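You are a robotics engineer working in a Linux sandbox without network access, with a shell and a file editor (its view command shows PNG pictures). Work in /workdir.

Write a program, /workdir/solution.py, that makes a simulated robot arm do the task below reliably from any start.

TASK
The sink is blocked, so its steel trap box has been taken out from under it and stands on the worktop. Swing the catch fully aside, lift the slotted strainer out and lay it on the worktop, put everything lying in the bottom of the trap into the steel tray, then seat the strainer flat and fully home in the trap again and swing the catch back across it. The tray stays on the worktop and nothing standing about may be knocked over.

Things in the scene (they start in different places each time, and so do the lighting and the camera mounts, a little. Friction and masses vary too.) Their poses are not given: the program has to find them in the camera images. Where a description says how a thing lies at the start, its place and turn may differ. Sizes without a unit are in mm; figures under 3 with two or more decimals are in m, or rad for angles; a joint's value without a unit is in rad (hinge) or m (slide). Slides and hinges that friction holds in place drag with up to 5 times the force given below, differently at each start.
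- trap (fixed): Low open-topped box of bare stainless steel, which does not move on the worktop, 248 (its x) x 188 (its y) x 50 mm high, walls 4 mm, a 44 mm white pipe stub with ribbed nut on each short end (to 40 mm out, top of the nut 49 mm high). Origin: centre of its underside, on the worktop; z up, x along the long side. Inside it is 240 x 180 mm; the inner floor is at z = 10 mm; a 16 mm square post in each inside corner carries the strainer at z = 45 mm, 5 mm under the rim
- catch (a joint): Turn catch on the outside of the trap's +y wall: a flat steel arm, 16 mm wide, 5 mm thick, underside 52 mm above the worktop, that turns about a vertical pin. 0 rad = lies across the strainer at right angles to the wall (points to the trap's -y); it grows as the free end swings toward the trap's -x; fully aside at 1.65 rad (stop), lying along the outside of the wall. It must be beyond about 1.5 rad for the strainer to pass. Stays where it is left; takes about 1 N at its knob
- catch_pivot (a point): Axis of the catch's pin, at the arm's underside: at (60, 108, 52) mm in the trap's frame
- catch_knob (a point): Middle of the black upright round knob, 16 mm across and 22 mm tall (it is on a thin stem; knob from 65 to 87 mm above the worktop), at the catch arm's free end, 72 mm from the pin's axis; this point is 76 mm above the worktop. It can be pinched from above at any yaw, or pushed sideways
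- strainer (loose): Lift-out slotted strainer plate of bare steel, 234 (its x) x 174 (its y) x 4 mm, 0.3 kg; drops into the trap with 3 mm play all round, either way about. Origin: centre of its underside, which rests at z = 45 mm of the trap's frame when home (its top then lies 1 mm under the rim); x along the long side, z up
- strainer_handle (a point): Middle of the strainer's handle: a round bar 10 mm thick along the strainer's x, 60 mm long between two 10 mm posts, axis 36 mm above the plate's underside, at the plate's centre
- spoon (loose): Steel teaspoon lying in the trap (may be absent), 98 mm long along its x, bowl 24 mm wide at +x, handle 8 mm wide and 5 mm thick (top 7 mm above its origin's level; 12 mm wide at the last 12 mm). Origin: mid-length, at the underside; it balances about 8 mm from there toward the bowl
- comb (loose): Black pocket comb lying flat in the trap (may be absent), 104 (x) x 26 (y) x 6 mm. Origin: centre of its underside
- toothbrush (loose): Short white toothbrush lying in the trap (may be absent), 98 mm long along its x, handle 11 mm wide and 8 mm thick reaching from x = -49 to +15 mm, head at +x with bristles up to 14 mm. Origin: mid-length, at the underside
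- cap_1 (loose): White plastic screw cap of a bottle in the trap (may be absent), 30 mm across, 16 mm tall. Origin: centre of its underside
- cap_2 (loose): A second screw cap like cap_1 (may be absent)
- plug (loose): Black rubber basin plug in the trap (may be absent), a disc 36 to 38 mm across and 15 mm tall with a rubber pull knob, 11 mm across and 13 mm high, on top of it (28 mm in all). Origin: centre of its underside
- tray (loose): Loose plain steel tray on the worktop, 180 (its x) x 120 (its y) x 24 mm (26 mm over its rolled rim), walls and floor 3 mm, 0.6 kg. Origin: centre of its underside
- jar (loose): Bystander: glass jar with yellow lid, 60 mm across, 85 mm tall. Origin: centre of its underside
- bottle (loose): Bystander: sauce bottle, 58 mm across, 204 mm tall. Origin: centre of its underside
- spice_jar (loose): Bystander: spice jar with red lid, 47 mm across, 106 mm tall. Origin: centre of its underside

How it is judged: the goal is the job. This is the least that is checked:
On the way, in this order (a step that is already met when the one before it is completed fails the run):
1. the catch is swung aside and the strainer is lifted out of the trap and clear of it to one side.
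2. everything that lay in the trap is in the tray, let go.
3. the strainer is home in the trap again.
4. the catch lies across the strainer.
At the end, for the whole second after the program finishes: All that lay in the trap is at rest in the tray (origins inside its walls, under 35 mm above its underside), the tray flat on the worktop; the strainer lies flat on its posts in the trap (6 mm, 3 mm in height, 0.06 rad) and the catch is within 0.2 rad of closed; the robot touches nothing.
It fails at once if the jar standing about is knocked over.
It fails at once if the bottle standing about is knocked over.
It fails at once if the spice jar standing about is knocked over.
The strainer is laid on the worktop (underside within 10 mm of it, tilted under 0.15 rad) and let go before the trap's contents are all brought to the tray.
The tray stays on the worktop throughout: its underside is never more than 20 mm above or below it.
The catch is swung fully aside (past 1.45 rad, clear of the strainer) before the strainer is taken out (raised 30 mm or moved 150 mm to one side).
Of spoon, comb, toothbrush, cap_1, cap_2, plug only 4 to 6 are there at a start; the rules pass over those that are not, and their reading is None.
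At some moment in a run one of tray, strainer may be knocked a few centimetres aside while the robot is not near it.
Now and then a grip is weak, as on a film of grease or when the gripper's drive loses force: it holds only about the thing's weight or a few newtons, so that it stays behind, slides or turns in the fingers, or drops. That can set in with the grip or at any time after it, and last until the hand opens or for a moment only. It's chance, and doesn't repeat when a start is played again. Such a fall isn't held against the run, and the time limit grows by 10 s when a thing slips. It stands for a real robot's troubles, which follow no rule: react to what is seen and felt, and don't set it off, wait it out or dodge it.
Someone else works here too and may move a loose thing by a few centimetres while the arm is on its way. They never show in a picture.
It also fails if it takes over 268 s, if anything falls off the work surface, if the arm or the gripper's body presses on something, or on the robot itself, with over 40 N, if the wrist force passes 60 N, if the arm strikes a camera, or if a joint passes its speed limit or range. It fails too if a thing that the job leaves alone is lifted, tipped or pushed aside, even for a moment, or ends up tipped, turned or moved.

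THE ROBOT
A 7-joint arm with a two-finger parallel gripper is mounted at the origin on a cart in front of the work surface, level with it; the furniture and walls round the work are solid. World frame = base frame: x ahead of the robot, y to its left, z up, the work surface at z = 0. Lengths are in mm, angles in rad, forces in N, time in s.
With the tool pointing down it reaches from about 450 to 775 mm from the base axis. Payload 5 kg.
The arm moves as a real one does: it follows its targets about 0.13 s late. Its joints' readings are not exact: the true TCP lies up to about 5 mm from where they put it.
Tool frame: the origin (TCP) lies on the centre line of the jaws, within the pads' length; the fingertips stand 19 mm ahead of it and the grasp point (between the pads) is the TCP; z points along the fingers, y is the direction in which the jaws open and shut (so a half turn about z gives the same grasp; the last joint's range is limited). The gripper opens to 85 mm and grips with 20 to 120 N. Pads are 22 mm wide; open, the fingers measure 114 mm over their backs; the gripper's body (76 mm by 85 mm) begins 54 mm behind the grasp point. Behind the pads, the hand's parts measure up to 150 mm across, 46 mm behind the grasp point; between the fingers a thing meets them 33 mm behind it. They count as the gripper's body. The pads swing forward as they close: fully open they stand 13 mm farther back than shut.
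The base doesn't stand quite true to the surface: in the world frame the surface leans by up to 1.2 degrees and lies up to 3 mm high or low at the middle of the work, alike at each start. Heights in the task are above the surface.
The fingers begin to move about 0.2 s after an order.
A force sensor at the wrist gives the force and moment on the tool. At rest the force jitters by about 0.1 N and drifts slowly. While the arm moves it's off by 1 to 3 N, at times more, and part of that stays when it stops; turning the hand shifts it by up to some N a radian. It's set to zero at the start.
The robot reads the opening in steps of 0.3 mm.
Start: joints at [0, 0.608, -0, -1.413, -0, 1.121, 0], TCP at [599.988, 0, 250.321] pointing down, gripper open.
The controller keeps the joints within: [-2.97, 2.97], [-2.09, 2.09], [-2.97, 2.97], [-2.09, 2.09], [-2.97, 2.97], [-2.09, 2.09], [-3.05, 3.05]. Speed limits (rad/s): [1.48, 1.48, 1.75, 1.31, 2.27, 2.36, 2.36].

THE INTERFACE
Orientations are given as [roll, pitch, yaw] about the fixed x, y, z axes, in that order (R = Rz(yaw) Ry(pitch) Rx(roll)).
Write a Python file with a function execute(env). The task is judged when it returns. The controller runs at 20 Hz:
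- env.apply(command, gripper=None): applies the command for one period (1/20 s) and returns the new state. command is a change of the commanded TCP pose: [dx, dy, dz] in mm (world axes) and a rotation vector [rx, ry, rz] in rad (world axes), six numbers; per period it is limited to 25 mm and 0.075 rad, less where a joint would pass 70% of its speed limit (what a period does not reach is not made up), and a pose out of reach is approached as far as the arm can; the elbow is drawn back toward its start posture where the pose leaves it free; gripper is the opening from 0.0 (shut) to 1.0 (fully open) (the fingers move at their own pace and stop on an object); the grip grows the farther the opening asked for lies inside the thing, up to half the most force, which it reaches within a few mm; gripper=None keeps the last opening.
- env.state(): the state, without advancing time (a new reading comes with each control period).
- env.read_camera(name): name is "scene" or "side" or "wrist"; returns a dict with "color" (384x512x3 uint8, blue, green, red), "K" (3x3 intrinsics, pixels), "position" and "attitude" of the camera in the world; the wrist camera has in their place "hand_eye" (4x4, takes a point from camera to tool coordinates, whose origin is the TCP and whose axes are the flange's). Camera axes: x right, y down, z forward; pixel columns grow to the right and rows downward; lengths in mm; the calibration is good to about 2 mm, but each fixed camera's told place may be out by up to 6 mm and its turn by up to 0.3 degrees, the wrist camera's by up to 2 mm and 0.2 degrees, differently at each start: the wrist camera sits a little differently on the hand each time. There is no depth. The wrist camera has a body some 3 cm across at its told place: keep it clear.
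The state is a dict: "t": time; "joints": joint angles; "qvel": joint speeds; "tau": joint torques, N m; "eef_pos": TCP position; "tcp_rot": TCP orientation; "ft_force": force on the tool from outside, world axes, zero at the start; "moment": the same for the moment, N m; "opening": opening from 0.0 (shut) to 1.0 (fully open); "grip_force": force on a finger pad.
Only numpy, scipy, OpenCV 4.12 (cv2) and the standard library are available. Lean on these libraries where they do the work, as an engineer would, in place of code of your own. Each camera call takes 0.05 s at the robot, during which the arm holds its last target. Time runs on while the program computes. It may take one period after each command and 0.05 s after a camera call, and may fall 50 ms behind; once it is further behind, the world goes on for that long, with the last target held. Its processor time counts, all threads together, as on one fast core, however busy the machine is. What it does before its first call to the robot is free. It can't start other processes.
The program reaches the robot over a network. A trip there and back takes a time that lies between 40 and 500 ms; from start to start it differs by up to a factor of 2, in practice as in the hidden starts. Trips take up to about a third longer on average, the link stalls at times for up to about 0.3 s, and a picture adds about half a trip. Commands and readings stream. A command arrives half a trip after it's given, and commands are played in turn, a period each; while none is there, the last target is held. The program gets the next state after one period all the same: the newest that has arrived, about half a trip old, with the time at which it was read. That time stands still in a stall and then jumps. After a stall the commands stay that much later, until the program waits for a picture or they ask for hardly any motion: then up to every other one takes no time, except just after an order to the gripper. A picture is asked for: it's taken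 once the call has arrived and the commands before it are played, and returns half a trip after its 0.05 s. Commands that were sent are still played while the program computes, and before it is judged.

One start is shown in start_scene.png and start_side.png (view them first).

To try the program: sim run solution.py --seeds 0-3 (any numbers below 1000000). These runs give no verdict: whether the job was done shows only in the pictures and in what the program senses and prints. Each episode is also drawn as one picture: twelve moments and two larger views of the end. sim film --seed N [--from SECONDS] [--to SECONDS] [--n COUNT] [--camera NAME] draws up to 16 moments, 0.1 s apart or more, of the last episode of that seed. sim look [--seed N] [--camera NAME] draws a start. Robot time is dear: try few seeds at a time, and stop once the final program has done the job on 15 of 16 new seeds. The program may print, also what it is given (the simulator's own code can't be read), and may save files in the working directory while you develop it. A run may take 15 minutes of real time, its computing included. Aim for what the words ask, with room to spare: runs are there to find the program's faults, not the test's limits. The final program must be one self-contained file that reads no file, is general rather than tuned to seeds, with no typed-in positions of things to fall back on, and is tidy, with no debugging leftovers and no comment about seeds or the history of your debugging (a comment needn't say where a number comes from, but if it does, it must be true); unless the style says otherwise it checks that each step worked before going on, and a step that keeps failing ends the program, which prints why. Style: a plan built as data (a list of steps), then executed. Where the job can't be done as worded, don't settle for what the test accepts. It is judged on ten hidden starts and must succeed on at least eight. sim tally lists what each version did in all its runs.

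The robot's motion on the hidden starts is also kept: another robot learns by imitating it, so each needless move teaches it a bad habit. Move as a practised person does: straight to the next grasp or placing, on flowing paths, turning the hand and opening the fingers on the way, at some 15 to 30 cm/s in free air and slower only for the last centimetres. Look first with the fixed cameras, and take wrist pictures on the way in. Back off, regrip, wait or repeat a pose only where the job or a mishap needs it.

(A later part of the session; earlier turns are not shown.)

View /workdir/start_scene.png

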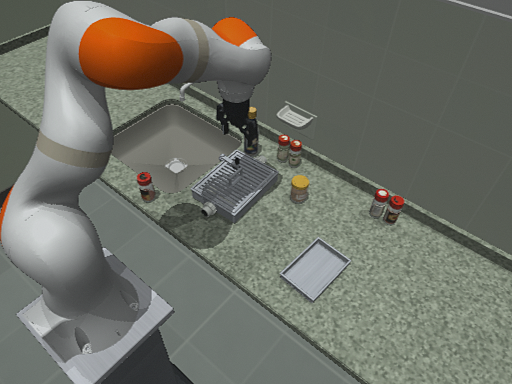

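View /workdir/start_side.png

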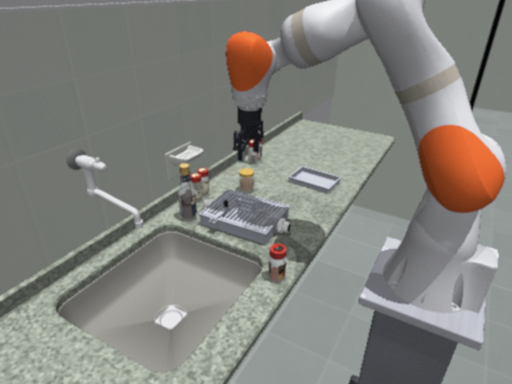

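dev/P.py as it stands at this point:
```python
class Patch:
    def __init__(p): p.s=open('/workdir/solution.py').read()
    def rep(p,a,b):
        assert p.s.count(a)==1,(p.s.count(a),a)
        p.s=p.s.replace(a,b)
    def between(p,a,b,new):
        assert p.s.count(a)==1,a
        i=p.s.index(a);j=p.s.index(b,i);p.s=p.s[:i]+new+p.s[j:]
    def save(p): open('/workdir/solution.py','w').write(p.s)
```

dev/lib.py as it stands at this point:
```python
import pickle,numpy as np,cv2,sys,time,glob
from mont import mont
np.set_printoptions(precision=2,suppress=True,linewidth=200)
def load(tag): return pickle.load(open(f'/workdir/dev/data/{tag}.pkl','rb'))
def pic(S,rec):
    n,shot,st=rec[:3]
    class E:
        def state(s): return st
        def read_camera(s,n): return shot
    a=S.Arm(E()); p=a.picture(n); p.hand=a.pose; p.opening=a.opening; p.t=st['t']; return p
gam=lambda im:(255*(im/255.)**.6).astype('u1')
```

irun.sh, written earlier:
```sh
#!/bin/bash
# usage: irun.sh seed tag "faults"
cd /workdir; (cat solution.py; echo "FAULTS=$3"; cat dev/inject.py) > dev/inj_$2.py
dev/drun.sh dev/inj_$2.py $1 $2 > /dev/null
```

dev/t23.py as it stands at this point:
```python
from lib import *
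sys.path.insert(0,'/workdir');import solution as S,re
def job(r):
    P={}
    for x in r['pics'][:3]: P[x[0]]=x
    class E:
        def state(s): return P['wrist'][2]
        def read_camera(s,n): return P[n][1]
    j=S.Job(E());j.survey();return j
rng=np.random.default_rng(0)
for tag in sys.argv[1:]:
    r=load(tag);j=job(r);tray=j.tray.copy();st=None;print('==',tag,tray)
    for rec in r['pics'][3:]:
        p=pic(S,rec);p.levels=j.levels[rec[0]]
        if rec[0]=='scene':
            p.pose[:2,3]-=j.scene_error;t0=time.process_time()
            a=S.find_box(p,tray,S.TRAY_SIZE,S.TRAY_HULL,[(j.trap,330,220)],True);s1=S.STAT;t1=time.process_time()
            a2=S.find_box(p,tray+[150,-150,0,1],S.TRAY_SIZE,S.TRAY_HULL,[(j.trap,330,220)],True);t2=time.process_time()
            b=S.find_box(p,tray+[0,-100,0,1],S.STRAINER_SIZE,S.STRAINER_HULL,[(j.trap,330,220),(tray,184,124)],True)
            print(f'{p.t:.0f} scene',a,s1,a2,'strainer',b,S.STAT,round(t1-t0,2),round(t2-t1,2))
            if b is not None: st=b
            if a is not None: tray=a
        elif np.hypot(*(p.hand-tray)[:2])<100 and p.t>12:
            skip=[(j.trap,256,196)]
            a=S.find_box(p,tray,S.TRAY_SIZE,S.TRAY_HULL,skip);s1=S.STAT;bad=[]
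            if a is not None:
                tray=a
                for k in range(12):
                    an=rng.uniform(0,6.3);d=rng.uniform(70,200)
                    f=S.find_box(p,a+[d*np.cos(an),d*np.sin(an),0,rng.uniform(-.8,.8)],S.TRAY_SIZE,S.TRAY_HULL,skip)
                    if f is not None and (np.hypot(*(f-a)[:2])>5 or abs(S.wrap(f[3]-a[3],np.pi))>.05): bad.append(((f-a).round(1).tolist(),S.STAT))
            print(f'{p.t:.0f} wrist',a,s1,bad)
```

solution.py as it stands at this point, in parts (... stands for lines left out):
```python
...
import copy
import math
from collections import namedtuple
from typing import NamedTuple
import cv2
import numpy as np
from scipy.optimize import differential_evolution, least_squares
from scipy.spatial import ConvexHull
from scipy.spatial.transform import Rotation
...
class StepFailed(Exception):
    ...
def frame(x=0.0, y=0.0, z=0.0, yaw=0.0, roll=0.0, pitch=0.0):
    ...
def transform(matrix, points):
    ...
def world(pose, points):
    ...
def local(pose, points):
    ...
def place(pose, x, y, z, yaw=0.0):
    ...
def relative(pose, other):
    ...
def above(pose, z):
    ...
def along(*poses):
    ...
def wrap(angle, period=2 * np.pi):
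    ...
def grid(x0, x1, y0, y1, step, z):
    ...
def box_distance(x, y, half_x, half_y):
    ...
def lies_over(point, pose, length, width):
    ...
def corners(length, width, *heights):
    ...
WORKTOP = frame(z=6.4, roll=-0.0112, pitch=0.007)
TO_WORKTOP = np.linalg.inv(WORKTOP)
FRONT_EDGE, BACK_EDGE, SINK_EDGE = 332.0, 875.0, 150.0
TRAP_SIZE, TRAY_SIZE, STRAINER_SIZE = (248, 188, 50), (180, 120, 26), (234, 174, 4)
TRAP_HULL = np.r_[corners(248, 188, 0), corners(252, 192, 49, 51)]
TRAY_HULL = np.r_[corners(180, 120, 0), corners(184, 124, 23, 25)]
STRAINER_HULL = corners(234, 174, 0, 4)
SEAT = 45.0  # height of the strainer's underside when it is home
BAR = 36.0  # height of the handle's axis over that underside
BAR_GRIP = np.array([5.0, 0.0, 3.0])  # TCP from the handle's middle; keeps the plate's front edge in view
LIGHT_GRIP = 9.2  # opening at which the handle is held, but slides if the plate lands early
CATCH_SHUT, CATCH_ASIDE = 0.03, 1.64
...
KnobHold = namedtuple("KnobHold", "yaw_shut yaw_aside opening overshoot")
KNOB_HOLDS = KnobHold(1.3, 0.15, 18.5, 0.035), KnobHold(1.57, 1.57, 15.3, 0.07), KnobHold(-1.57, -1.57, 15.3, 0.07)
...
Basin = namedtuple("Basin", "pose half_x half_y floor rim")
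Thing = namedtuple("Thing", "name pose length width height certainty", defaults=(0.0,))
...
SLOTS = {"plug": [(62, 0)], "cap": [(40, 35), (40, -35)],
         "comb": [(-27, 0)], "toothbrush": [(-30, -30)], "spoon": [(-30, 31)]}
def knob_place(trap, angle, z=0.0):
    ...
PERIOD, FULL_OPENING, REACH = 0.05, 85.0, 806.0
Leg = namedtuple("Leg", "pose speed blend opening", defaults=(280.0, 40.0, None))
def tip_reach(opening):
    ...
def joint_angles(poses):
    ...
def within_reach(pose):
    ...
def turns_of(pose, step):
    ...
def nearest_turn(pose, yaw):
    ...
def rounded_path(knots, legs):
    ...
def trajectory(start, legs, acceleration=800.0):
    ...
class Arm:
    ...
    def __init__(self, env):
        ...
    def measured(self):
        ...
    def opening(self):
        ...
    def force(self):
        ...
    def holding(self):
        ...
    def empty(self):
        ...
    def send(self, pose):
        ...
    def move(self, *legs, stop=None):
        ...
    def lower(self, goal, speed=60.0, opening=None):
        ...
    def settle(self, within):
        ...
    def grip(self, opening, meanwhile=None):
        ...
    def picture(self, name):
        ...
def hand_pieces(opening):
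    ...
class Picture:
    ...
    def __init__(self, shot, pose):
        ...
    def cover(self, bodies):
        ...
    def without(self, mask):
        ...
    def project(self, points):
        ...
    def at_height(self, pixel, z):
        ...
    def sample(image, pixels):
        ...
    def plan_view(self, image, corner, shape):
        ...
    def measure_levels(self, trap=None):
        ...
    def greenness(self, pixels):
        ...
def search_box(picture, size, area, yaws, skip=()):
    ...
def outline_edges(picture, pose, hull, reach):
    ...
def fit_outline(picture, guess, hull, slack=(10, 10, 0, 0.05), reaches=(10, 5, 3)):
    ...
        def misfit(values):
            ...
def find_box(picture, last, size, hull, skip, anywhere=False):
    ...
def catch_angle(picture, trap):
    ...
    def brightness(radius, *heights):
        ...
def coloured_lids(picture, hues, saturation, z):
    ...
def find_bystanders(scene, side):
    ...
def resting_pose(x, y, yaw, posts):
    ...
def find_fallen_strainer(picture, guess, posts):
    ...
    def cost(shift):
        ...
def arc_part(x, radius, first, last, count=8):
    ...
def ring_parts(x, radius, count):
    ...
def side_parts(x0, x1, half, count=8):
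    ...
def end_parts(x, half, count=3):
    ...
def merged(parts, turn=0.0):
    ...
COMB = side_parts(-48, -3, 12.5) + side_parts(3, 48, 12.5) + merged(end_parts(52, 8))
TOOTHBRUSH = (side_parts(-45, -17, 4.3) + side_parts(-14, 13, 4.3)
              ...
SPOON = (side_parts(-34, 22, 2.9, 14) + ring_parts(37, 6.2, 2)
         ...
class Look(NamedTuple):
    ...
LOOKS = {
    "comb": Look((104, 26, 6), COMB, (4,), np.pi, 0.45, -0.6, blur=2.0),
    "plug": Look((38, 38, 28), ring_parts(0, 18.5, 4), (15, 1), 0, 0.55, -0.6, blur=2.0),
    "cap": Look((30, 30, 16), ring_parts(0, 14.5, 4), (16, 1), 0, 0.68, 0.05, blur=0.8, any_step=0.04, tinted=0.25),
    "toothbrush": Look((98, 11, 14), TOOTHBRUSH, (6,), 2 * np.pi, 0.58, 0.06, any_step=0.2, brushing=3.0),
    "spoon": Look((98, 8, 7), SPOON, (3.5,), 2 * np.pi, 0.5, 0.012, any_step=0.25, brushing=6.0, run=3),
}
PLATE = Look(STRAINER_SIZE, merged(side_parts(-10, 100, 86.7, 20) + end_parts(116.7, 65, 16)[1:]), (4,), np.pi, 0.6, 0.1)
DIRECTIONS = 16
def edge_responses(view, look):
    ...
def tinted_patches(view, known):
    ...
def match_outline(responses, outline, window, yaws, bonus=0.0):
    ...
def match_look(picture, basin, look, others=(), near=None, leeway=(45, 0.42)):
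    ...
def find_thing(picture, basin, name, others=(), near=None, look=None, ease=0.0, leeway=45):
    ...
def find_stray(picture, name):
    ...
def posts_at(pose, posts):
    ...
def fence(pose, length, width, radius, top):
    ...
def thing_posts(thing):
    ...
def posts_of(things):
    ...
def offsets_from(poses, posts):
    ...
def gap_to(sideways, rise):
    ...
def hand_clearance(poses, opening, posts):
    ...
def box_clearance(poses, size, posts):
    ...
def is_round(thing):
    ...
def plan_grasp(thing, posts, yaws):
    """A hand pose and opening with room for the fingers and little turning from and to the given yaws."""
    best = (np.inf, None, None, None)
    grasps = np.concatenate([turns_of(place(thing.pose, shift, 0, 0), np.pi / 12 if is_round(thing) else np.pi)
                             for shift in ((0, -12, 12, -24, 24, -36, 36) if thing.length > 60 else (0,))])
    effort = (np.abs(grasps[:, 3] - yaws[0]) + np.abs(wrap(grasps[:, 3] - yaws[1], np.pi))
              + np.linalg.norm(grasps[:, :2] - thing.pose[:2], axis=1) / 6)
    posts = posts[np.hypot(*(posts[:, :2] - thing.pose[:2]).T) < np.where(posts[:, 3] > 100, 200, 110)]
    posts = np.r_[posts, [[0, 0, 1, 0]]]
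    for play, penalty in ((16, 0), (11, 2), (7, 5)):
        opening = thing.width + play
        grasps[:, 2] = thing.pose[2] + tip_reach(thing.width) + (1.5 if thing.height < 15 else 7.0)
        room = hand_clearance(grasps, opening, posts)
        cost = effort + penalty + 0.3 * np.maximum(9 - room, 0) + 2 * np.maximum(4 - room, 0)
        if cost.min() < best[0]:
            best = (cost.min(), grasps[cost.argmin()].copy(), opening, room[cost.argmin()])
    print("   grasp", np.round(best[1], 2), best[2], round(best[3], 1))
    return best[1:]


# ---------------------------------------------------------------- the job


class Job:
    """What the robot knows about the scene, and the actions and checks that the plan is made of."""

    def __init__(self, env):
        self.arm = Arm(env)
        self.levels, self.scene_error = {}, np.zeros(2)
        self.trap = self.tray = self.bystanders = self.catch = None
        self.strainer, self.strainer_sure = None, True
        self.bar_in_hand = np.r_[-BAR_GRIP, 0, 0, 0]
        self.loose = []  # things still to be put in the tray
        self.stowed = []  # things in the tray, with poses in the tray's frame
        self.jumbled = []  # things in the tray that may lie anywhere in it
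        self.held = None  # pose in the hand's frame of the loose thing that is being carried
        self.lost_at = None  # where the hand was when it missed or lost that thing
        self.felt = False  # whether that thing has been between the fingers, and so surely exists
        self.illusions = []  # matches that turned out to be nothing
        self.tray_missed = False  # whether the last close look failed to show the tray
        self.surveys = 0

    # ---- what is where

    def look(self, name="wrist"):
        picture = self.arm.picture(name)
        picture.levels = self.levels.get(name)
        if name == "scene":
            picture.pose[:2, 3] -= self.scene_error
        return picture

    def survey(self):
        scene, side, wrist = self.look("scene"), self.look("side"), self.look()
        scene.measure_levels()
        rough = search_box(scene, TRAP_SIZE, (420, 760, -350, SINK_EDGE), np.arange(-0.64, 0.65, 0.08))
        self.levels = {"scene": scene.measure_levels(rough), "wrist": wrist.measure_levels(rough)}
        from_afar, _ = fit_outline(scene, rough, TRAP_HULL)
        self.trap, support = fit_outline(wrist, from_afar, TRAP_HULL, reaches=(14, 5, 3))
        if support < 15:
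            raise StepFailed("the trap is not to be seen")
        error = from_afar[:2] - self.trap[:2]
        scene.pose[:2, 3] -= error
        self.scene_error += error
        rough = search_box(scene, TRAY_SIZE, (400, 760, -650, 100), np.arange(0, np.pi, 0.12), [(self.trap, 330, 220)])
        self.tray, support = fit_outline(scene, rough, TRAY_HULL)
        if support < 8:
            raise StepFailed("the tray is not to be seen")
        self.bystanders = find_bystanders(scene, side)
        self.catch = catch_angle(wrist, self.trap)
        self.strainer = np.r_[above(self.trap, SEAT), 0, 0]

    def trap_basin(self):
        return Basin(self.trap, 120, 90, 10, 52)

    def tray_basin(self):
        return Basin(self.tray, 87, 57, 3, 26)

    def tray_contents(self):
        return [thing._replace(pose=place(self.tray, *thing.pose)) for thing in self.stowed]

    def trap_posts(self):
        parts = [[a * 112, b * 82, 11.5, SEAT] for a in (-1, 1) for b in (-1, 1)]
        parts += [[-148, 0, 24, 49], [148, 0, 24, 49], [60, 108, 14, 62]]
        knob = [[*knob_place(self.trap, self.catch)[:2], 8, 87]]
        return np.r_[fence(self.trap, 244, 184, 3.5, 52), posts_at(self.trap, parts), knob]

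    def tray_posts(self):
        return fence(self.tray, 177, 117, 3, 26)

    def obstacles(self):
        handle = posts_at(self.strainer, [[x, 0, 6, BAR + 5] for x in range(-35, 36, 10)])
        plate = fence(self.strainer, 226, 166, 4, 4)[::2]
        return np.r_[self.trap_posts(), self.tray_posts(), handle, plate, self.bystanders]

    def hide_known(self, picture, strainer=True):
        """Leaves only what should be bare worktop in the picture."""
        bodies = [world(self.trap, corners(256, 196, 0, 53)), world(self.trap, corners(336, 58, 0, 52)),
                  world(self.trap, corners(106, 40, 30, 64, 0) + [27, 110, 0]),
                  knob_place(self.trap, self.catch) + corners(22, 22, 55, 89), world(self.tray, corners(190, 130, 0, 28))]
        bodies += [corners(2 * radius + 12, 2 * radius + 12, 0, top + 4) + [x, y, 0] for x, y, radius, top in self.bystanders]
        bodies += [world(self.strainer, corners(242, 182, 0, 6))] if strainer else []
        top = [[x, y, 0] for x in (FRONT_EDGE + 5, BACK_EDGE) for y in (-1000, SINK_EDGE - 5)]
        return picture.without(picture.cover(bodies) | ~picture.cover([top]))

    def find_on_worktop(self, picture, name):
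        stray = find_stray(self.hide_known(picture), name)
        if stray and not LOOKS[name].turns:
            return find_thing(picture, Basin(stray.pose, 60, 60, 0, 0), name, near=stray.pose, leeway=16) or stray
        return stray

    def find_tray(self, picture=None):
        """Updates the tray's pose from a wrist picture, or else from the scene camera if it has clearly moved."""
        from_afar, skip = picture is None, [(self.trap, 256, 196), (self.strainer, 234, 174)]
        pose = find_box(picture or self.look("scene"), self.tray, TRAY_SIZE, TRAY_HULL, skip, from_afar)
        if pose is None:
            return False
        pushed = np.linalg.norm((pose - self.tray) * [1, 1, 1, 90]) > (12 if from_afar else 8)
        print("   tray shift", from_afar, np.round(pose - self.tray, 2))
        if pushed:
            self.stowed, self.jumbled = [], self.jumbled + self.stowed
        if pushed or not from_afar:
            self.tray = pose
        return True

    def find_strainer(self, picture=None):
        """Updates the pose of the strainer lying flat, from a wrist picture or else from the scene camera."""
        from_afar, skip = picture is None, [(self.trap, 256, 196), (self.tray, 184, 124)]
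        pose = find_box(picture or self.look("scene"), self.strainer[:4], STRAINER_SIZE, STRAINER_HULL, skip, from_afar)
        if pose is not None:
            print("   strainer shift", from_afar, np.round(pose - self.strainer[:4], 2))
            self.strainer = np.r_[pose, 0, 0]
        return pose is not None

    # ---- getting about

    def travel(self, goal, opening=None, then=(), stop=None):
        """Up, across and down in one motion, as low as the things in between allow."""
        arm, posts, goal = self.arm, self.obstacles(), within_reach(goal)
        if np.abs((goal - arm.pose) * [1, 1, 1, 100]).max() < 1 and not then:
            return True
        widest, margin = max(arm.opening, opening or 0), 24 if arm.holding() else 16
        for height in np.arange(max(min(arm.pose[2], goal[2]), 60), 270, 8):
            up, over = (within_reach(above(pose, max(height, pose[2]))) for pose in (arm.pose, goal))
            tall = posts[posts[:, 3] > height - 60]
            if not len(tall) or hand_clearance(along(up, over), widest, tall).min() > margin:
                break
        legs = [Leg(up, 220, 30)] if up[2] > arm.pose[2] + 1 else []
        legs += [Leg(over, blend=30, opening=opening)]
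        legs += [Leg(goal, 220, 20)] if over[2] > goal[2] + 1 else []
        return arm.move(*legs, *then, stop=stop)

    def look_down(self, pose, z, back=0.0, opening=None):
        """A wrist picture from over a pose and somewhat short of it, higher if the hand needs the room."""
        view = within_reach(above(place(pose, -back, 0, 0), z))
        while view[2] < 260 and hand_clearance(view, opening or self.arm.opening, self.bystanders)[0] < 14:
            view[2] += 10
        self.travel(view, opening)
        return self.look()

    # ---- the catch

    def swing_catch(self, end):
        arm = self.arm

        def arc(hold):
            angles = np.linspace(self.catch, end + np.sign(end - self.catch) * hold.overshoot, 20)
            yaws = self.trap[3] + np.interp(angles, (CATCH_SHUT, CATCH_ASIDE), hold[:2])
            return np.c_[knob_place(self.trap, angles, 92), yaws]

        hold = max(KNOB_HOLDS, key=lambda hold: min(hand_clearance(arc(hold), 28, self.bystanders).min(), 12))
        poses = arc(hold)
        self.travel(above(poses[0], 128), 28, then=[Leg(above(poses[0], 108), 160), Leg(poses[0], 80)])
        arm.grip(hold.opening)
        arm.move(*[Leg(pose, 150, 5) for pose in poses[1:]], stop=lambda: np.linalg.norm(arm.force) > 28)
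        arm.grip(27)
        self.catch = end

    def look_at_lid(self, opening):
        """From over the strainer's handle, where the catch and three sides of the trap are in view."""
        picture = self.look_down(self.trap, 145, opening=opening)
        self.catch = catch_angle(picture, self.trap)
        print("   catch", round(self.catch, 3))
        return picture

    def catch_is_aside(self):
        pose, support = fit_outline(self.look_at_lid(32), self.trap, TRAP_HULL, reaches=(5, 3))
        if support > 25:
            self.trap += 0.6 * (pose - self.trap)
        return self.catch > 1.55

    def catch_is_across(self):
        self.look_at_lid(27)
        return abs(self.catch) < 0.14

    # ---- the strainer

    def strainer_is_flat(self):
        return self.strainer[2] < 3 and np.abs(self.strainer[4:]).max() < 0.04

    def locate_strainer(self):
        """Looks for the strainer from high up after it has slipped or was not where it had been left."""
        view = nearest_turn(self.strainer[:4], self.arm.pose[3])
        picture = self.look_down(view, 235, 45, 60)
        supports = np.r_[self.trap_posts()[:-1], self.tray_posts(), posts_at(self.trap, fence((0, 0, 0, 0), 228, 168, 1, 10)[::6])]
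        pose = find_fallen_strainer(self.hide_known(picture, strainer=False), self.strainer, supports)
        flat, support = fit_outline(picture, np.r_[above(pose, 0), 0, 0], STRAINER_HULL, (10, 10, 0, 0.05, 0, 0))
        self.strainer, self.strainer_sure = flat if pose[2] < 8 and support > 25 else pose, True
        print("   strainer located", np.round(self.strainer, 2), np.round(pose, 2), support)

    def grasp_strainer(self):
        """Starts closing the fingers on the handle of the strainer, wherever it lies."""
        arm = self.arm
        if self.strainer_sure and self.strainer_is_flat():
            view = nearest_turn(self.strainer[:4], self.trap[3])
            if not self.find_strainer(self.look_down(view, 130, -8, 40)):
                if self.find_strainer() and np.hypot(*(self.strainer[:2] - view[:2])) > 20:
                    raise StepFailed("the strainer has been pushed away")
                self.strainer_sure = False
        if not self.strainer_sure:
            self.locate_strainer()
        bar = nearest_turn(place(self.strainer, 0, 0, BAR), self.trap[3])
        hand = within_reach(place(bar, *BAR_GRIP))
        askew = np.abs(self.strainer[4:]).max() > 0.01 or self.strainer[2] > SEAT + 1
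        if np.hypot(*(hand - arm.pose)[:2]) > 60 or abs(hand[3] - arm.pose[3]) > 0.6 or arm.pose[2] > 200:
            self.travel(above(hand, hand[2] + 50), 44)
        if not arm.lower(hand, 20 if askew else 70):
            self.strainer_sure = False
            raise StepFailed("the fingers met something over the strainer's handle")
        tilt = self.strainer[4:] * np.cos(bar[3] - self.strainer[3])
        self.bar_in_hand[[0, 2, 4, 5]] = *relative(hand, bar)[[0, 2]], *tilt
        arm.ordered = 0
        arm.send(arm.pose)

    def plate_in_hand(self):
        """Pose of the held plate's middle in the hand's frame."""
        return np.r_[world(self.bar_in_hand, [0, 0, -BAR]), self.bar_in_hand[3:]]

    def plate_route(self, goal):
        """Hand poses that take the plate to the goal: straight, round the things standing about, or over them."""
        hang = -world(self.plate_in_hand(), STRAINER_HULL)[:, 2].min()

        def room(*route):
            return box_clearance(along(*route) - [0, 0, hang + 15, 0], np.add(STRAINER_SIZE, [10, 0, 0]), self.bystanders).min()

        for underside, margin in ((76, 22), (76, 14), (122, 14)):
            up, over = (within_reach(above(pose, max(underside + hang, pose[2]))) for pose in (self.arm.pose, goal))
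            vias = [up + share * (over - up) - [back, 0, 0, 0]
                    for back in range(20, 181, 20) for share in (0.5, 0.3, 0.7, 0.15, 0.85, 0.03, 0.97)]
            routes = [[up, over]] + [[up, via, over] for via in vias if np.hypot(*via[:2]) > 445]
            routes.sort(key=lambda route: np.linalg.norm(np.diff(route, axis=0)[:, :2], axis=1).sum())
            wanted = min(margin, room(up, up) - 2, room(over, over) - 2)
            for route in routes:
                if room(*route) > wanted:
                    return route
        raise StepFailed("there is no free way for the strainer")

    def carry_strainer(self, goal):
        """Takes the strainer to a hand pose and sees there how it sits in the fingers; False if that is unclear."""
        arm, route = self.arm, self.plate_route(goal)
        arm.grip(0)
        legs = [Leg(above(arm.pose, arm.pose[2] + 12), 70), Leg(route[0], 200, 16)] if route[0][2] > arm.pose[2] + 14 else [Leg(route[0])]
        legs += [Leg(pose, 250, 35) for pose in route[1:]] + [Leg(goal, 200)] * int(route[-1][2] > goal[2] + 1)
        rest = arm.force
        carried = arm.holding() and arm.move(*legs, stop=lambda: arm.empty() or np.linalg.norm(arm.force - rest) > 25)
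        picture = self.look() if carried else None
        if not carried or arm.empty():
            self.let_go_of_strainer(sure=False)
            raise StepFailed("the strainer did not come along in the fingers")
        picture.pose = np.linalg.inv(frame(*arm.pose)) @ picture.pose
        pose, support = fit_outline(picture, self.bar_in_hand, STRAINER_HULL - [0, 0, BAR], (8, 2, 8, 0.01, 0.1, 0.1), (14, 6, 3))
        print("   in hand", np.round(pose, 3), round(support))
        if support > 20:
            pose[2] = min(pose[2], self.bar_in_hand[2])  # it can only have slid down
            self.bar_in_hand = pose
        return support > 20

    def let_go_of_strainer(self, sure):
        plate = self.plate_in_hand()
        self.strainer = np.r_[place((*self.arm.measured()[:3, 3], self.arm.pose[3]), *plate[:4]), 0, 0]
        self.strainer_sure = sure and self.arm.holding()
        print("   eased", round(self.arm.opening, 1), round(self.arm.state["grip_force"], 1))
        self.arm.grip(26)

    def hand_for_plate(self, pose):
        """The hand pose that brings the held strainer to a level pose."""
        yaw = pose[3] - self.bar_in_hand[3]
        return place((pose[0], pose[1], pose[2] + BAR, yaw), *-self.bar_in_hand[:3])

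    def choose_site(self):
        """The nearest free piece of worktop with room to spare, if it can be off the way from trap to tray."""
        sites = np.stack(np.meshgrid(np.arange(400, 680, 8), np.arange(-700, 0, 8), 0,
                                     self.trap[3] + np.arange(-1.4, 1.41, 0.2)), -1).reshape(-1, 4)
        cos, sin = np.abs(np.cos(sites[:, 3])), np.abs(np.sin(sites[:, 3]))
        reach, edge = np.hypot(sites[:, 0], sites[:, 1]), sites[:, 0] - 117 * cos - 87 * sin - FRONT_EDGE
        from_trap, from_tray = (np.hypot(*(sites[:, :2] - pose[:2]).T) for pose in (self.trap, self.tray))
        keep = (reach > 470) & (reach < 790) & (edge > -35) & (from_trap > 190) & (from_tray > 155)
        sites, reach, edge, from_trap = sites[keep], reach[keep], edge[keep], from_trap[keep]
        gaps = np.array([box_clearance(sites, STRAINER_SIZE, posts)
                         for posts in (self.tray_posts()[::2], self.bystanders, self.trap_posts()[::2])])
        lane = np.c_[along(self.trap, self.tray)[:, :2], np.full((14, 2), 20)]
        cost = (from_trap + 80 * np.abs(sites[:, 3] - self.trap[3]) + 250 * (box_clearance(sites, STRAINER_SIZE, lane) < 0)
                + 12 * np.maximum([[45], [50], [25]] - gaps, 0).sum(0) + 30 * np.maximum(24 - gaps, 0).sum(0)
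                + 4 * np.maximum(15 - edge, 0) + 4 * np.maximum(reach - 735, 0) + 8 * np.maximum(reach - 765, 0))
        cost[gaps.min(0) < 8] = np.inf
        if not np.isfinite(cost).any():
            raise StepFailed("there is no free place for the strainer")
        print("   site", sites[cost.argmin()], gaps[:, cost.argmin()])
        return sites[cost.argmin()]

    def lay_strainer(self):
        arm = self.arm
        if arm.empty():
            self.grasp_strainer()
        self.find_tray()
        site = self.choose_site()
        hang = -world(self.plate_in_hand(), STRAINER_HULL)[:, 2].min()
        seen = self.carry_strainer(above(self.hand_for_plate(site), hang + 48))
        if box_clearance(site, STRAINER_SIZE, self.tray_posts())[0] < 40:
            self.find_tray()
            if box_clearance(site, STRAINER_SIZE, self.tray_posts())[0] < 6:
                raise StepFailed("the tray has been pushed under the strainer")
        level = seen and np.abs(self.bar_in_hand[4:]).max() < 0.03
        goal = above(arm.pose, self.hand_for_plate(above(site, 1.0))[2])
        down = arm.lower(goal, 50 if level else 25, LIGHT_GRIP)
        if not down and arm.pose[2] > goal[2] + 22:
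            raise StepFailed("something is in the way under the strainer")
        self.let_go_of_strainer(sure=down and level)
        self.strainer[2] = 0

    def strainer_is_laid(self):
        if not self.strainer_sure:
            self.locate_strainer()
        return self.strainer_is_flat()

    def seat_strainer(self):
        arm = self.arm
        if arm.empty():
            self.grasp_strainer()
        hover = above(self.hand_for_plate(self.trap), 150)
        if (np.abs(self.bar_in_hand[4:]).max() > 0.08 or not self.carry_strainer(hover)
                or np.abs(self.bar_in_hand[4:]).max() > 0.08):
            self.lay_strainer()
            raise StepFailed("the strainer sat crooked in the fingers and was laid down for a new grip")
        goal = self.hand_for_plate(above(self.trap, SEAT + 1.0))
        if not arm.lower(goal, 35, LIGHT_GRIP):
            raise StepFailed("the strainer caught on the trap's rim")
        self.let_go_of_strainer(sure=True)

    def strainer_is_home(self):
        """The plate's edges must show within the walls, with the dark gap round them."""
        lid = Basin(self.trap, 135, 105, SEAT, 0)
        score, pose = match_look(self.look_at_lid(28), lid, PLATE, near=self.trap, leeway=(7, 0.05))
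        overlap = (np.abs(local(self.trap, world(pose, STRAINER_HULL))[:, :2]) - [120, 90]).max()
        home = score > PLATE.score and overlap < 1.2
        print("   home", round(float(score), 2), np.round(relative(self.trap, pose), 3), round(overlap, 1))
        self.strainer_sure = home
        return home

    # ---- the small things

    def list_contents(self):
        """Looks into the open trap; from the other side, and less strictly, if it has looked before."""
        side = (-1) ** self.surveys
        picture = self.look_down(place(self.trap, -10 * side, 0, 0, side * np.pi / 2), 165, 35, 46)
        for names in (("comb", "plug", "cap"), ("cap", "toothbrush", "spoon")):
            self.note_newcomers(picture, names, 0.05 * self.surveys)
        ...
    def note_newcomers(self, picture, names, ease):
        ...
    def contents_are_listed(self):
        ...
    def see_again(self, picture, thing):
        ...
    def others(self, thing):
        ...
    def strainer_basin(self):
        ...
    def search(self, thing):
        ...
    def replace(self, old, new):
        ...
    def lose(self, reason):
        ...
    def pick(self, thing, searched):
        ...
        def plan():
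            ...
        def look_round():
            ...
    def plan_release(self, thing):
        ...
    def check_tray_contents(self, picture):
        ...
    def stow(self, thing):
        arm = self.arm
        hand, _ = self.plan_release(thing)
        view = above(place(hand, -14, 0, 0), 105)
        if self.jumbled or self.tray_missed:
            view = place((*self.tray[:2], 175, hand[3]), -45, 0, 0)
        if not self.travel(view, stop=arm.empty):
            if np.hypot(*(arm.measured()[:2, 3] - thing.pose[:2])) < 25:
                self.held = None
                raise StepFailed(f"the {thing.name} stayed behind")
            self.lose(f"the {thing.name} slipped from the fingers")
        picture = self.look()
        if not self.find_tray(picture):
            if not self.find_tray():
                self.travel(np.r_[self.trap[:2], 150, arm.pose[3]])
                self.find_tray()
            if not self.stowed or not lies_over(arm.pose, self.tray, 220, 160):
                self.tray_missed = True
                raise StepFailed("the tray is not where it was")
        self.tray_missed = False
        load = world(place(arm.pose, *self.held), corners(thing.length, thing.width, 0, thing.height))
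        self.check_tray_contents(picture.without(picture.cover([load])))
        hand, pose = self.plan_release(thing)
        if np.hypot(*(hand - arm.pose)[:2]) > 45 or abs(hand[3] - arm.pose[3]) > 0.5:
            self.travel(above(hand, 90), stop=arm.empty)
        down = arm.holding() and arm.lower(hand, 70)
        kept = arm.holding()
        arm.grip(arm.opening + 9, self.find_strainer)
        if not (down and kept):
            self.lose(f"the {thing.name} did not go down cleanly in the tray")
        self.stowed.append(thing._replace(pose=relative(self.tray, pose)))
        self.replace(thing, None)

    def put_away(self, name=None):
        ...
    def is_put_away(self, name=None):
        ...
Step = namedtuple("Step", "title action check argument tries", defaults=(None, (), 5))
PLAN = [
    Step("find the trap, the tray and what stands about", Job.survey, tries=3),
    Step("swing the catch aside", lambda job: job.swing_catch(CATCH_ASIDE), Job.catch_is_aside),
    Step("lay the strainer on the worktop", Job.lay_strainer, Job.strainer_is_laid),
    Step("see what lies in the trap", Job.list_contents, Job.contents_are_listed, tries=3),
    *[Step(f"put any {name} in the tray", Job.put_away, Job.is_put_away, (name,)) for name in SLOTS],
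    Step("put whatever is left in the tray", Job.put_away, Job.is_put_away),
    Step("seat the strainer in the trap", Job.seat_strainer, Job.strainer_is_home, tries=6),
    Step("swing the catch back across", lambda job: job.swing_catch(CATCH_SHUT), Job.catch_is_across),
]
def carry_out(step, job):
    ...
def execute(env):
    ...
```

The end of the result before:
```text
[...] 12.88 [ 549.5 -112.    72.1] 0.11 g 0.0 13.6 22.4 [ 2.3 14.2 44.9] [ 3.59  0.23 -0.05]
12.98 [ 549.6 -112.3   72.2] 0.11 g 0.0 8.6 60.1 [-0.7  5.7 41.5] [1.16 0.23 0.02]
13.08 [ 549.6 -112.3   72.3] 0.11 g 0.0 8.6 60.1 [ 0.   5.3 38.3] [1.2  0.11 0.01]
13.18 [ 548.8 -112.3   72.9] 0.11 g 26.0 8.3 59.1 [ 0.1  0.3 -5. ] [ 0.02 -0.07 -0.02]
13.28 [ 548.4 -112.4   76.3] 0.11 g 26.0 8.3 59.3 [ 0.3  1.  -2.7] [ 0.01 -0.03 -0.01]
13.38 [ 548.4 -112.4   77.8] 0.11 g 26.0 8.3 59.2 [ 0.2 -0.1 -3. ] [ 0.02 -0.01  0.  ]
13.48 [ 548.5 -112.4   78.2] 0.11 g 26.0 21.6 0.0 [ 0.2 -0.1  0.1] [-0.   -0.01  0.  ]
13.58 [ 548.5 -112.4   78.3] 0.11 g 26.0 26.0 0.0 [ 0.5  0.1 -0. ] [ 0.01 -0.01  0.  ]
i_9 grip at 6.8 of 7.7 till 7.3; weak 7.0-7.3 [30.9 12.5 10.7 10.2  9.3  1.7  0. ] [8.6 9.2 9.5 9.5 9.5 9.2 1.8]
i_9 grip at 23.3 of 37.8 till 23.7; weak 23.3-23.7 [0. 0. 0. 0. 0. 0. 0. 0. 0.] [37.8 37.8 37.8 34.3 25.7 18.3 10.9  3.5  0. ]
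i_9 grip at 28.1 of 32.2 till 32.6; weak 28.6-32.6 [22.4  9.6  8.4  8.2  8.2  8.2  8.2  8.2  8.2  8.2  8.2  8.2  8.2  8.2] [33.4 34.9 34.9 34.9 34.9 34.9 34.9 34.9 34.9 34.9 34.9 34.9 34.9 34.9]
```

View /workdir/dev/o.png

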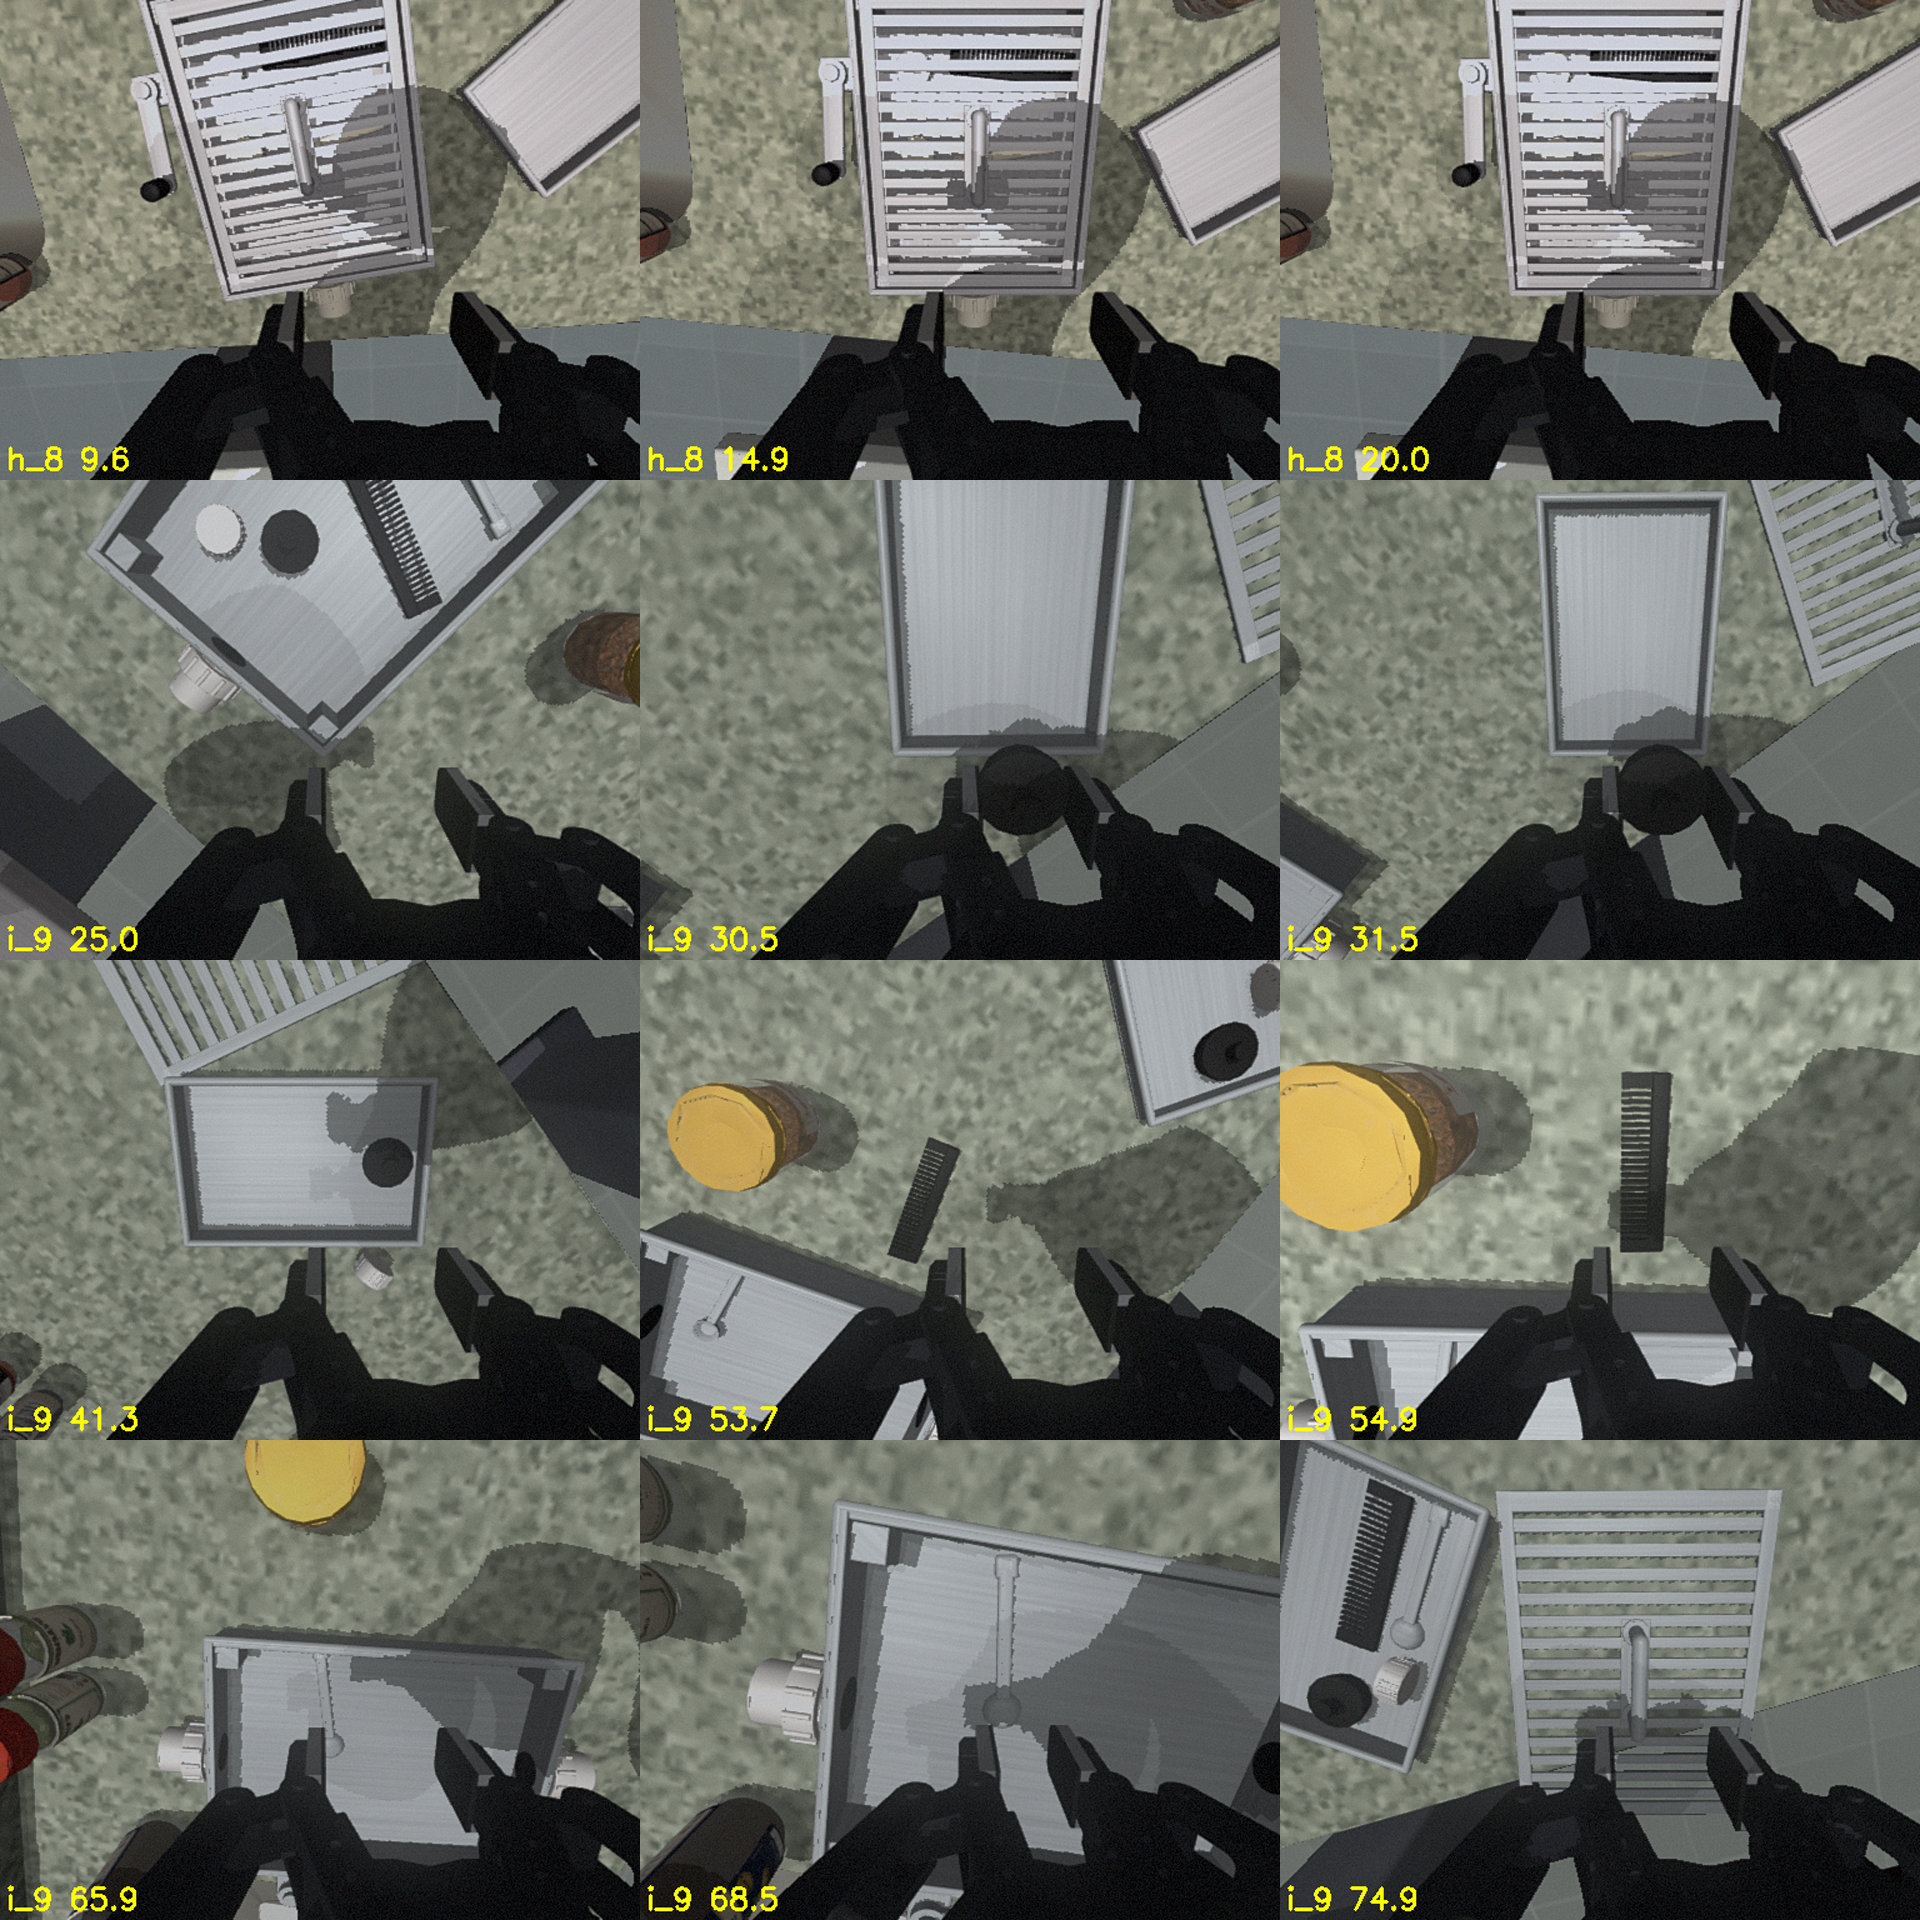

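```bash
cd /workdir/dev && python3 - <<'E'
from P import *
p=Patch();rep=p.rep;between=p.between
between("    def locate_strainer(self):","    def grasp_strainer",'''    def shows_strainer_home(self, picture):
        """The plate's edges must show within the walls, with the dark gap round them."""
        score, pose = match_look(picture, Basin(self.trap, 135, 105, SEAT, 0), PLATE, near=self.trap, leeway=(7, 0.05))
        overlap = (np.abs(local(self.trap, world(pose, STRAINER_HULL))[:, :2]) - [120, 90]).max()
        print("   home", round(float(score), 2), np.round(relative(self.trap, pose), 3), round(overlap, 1))
        return score > PLATE.score and overlap < 1.2

    def locate_strainer(self):
        """Looks for the strainer from high up after it has slipped or was not where it had been left."""
        picture = self.look_down(nearest_turn(self.strainer[:4], self.trap[3]), 235, 45, 60)
        self.strainer_sure = True
        if self.shows_strainer_home(picture):
            self.strainer = np.r_[above(self.trap, SEAT), 0, 0]
            return
        posts = np.r_[self.trap_posts()[:-1], self.tray_posts(), fence(self.trap, 228, 168, 1, 10)[::6]]
        pose = find_fallen_strainer(self.hide_known(picture, strainer=False), self.strainer, posts)
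        flat, support = fit_outline(picture, np.r_[above(pose, 0), 0, 0], STRAINER_HULL, (10, 10, 0, 0.05, 0, 0))
        self.strainer = flat if pose[2] < 8 and support > 25 else pose
        if lies_over(pose, self.trap, 70, 70) and not self.handle_missed:
            self.strainer[2] = max(pose[2], SEAT + 3)  # its height is unclear there, and a grip too high is harmless
        print("   strainer located", np.round(self.strainer, 2), np.round(pose, 2), support)

''')
between("    def strainer_is_home(self):","    # ---- the small things\n\n    def list",'''    def strainer_is_home(self):
        self.strainer_sure = self.shows_strainer_home(self.look_at_lid(28))
        return self.strainer_sure

''')
rep("        self.bar_in_hand = np.r_[-BAR_GRIP, 0, 0, 0]\n","        self.bar_in_hand = np.r_[-BAR_GRIP, 0, 0, 0]\n        self.handle_missed = False  # whether the last grip on the handle closed on nothing\n")
rep('''        arm.grip(0)
        legs = [Leg(above(arm.pose, arm.pose[2] + 12)''','''        arm.grip(0)
        self.handle_missed = arm.empty()
        legs = [Leg(above(arm.pose, arm.pose[2] + 12)''')
rep('''        view = above(place(hand, -14, 0, 0), 105)
''','''        ahead = 90 - local(self.tray, hand[:3])[0] * np.cos(hand[3] - self.tray[3])
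        back = 184 - ahead if ahead > 146 else min(108 - ahead, 10)  # keeps an end of the tray in the picture
        view = above(place(hand, -back, 0, 0), 105)
''')
rep("                self.travel(np.r_[self.trap[:2], 150, arm.pose[3]])","                self.travel(np.r_[self.trap[:2], 150, arm.pose[3]], stop=arm.empty)")
p.save()
E
cat > t26.py <<'E'
from lib import *
sys.path.insert(0,'/workdir');import solution as S
exec(open('t23.py').read().split('rng=')[0].split('import solution as S,re')[1])
for tag,t in (('h_8',9.6),('h_8',15),('i_9',8.8),('f_1',9.5),('g_2',9.4),('f_1',20.8),('f_1',77),('g_2',21.4),('e_7',14),('e_0',13)):
    r=load(tag);j=job(r);rec=min([p for p in r['pics'] if p[0]=='wrist'],key=lambda p:abs(p[2]['t']-t));p=pic(S,rec);p.levels=j.levels['wrist']
    print(tag,t,j.shows_strainer_home(p))
E
python3 t26.py; cd ..
dev/irun.sh 8 h "{('bar',1):('up',3),('spoon',1):('dist',60),('comb',1):('up',25),('tb',1):('dist',10),('bar',3):('dist',330),('cap',1):('up',10)}" &
dev/irun.sh 11 j "{('bar',2):('ease',0),('spoon',1):('dist',30),('tb',1):('dist',170),('plug',1):('dist',220)}" &
wait; for t in h j; do grep -vE "grasp|LOG|match|release|eased|shift|gripped" dev/out_$t.txt; done
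```

```text
   home 0.71 [-6. -1. 45.  0.] 3.0
h_8 9.6 False
   home 0.74 [-7. -1. 45.  0.] 4.0
h_8 15 False
   home 0.74 [-1. -1. 45.  0.] -2.0
i_9 8.8 True
   home 0.38 [-4.   -9.   45.   -0.03] 9.0
f_1 9.5 False
   home 0.2 [-5.   -9.   45.   -0.01] 7.6
g_2 9.4 False
   home 0.48 [ 8.   -6.   45.    0.02] 6.4
f_1 20.8 False
   home 0.16 [-9.   -3.   45.   -0.01] 6.4
f_1 77 False
   home 0.33 [-5.   -6.   45.    0.03] 6.9
g_2 21.4 False
   home 0.51 [ 8. -2. 45.  0.] 5.0
e_7 14 False
   home 0.32 [-8.   -2.   45.   -0.03] 7.4
e_0 13 False
seed 8: ran (84.06 s, 4.39 s of it while the program computed)
  peaks (forces smoothed over 0.04 s; joint_speed as a share of its limit): {'wrist_N': 29.18, 'joint_speed': 0.56}; upsets: ['tray was moved 16 mm at 14.3 s', 'strainer knocked at 15.9 s']
  printed:
    0.3 s, done: find the trap, the tray and what stands about
       catch 1.637
    6.1 s, done: swing the catch aside
       site [ 488.    -548.       0.      -0.883] [ 46.34  205.95  186.987]
      INJECT bar 7.5 [ 552. -109.   91.]
    8.6 s, lay the strainer on the worktop: the strainer did not come along in the fingers
       home 0.49 [-0.     1.    45.    -0.025] 0.9
       strainer located [ 545.63 -124.24   48.      0.12   -0.28   -0.  ] [ 545.63 -124.24   48.      0.12   -0.28   -0.  ] -1.1102230246251565e-15
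       site [ 488.    -548.       0.      -0.883] [ 46.34  205.95  186.987]
      INJECT spoon 14.0 [ 530. -177.  142.]
    15.1 s, lay the strainer on the worktop: the strainer did not come along in the fingers
       home 0.44 [-3.    -9.    45.    -0.014] 7.6
       strainer located [ 476.48 -322.95   24.41    0.17   -0.     -0.2 ] [ 476.48 -322.95   24.41    0.17   -0.     -0.2 ] 46.388282111810774
       site [ 488.    -548.       0.      -0.883] [ 46.34  205.95  186.987]
    20.6 s, lay the strainer on the worktop: the strainer did not come along in the fingers
       home 0.13 [ 9.    -2.    45.    -0.066] 11.5
       strainer located [ 473.34 -324.8    23.76    0.17   -0.     -0.2 ] [ 473.34 -324.8    23.76    0.17   -0.     -0.2 ] 27.96407474981674
       site [ 488.    -548.       0.      -0.883] [ 46.34  205.95  186.987]
       in hand [-4.666  0.046 -7.465  0.     0.019 -0.166] 6
       home 0.35 [-9.    -9.    45.    -0.074] 14.4
       strainer located [ 489.88 -549.2     0.     -0.88    0.      0.  ] [ 488.5  -549.02    0.     -0.88    0.     -0.  ] 100.57921328019592
    30.1 s, done: lay the strainer on the worktop
    33.1 s, done: see what lies in the trap
    33.1 s, done: put any plug in the tray
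      INJECT cap 35.8 [547. -60.  52.]
    36.0 s, put any cap in the tray: the cap stayed behind
    47.0 s, done: put any cap in the tray
      INJECT comb 50.1 [ 621. -133.   65.]
    50.8 s, put any comb in the tray: the comb slipped from the fingers
    60.0 s, done: put any comb in the tray
      INJECT tb 63.6 [ 552. -153.   98.]
    64.2 s, put any toothbrush in the tray: the toothbrush slipped from the fingers
    68.0 s, done: put any toothbrush in the tray
    68.0 s, done: put any spoon in the tray
    68.0 s, done: put whatever is left in the tray
       in hand [-5.412  0.805 -3.946  0.003 -0.001 -0.001] 55
       catch 1.628
       home 0.99 [-0.  0. 45.  0.] -3.0
    77.7 s, done: seat the strainer in the trap
       catch 0.063
    82.7 s, done: swing the catch back across
seed 8 drawn, picture: /workdir/pics/film_59_8.png
1 run
seed 11: ran (81.01 s, 5.68 s of it while the program computed)
  peaks (forces smoothed over 0.04 s; joint_speed as a share of its limit): {'wrist_N': 13.74, 'joint_speed': 0.61}; upsets: ['strainer knocked at 20.9 s']
  printed:
    0.3 s, done: find the trap, the tray and what stands about
       catch 1.644
    5.6 s, done: swing the catch aside
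       site [ 528.    -508.       0.      -0.191] [ 46.62  135.07  293.465]
       in hand [-4.687 -0.366 -3.861  0.     0.005  0.001] 72
    11.1 s, done: lay the strainer on the worktop
    13.8 s, done: see what lies in the trap
      INJECT plug 17.6 [ 524. -186.  107.]
    18.8 s, put any plug in the tray: the plug did not go down cleanly in the tray
    20.1 s, done: put any plug in the tray
    33.2 s, done: put any cap in the tray
    33.2 s, done: put any comb in the tray
    33.2 s, done: put any toothbrush in the tray
      INJECT spoon 37.2 [ 659. -108.  102.]
    37.8 s, put any spoon in the tray: the spoon slipped from the fingers
    43.9 s, done: put any spoon in the tray
    43.9 s, done: put whatever is left in the tray
       in hand [-5.018 -0.511 -4.049 -0.    -0.001  0.001] 50
      INJECT bar 52.2 [625. -41. 155.]
    52.9 s, seat the strainer in the trap: the strainer caught on the trap's rim
       home 0.1 [-9.    -9.    45.    -0.098] 17.0
       strainer located [ 468.84 -385.24   21.28    0.39    0.13   -0.08] [ 468.84 -385.24   21.28    0.39    0.13   -0.08] 0.0
       site [ 512.    -500.       0.      -0.191] [ 44.861 149.938 288.653]
    60.4 s, seat the strainer in the trap: the strainer did not come along in the fingers
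       home 0.1 [-9.    -9.    45.    -0.098] 17.0
       strainer located [ 564.   -275.95   24.25   -0.01    0.03    0.18] [ 564.   -275.95   24.25   -0.01    0.03    0.18] 39.99560049697025
       site [ 512.    -500.       0.      -0.191] [ 44.861 149.938 288.653]
    65.8 s, seat the strainer in the trap: the strainer did not come along in the fingers
       home 0.35 [-5.    -0.    45.    -0.008] 2.7
       strainer located [ 454.13 -262.13   26.     -0.1    -0.      0.  ] [ 454.13 -262.13   26.     -0.1    -0.      0.  ] 0.0
    70.3 s, seat the strainer in the trap: the strainer did not come along in the fingers
       home 0.11 [-9.    -9.    45.    -0.086] 15.7
       strainer located [ 555.19 -272.01   25.97   -0.13    0.01    0.21] [ 555.19 -272.01   25.97   -0.13    0.01    0.21] 38.286612654577404
       site [ 512.    -500.       0.      -0.191] [ 44.861 149.938 288.653]
    75.4 s, seat the strainer in the trap: the strainer did not come along in the fingers
       home 0.38 [-7.    -0.    45.    -0.008] 4.7
       strainer located [ 446.64 -250.95   26.     -0.2    -0.      0.  ] [ 446.64 -250.95   26.     -0.2    -0.      0.  ] 0.0
    79.7 s, seat the strainer in the trap: the strainer did not come along in the fingers
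    Giving up: could not seat the strainer in the trap: the strainer did not come along in the fingers
seed 11 drawn, picture: /workdir/pics/film_58_11.png
1 run
```

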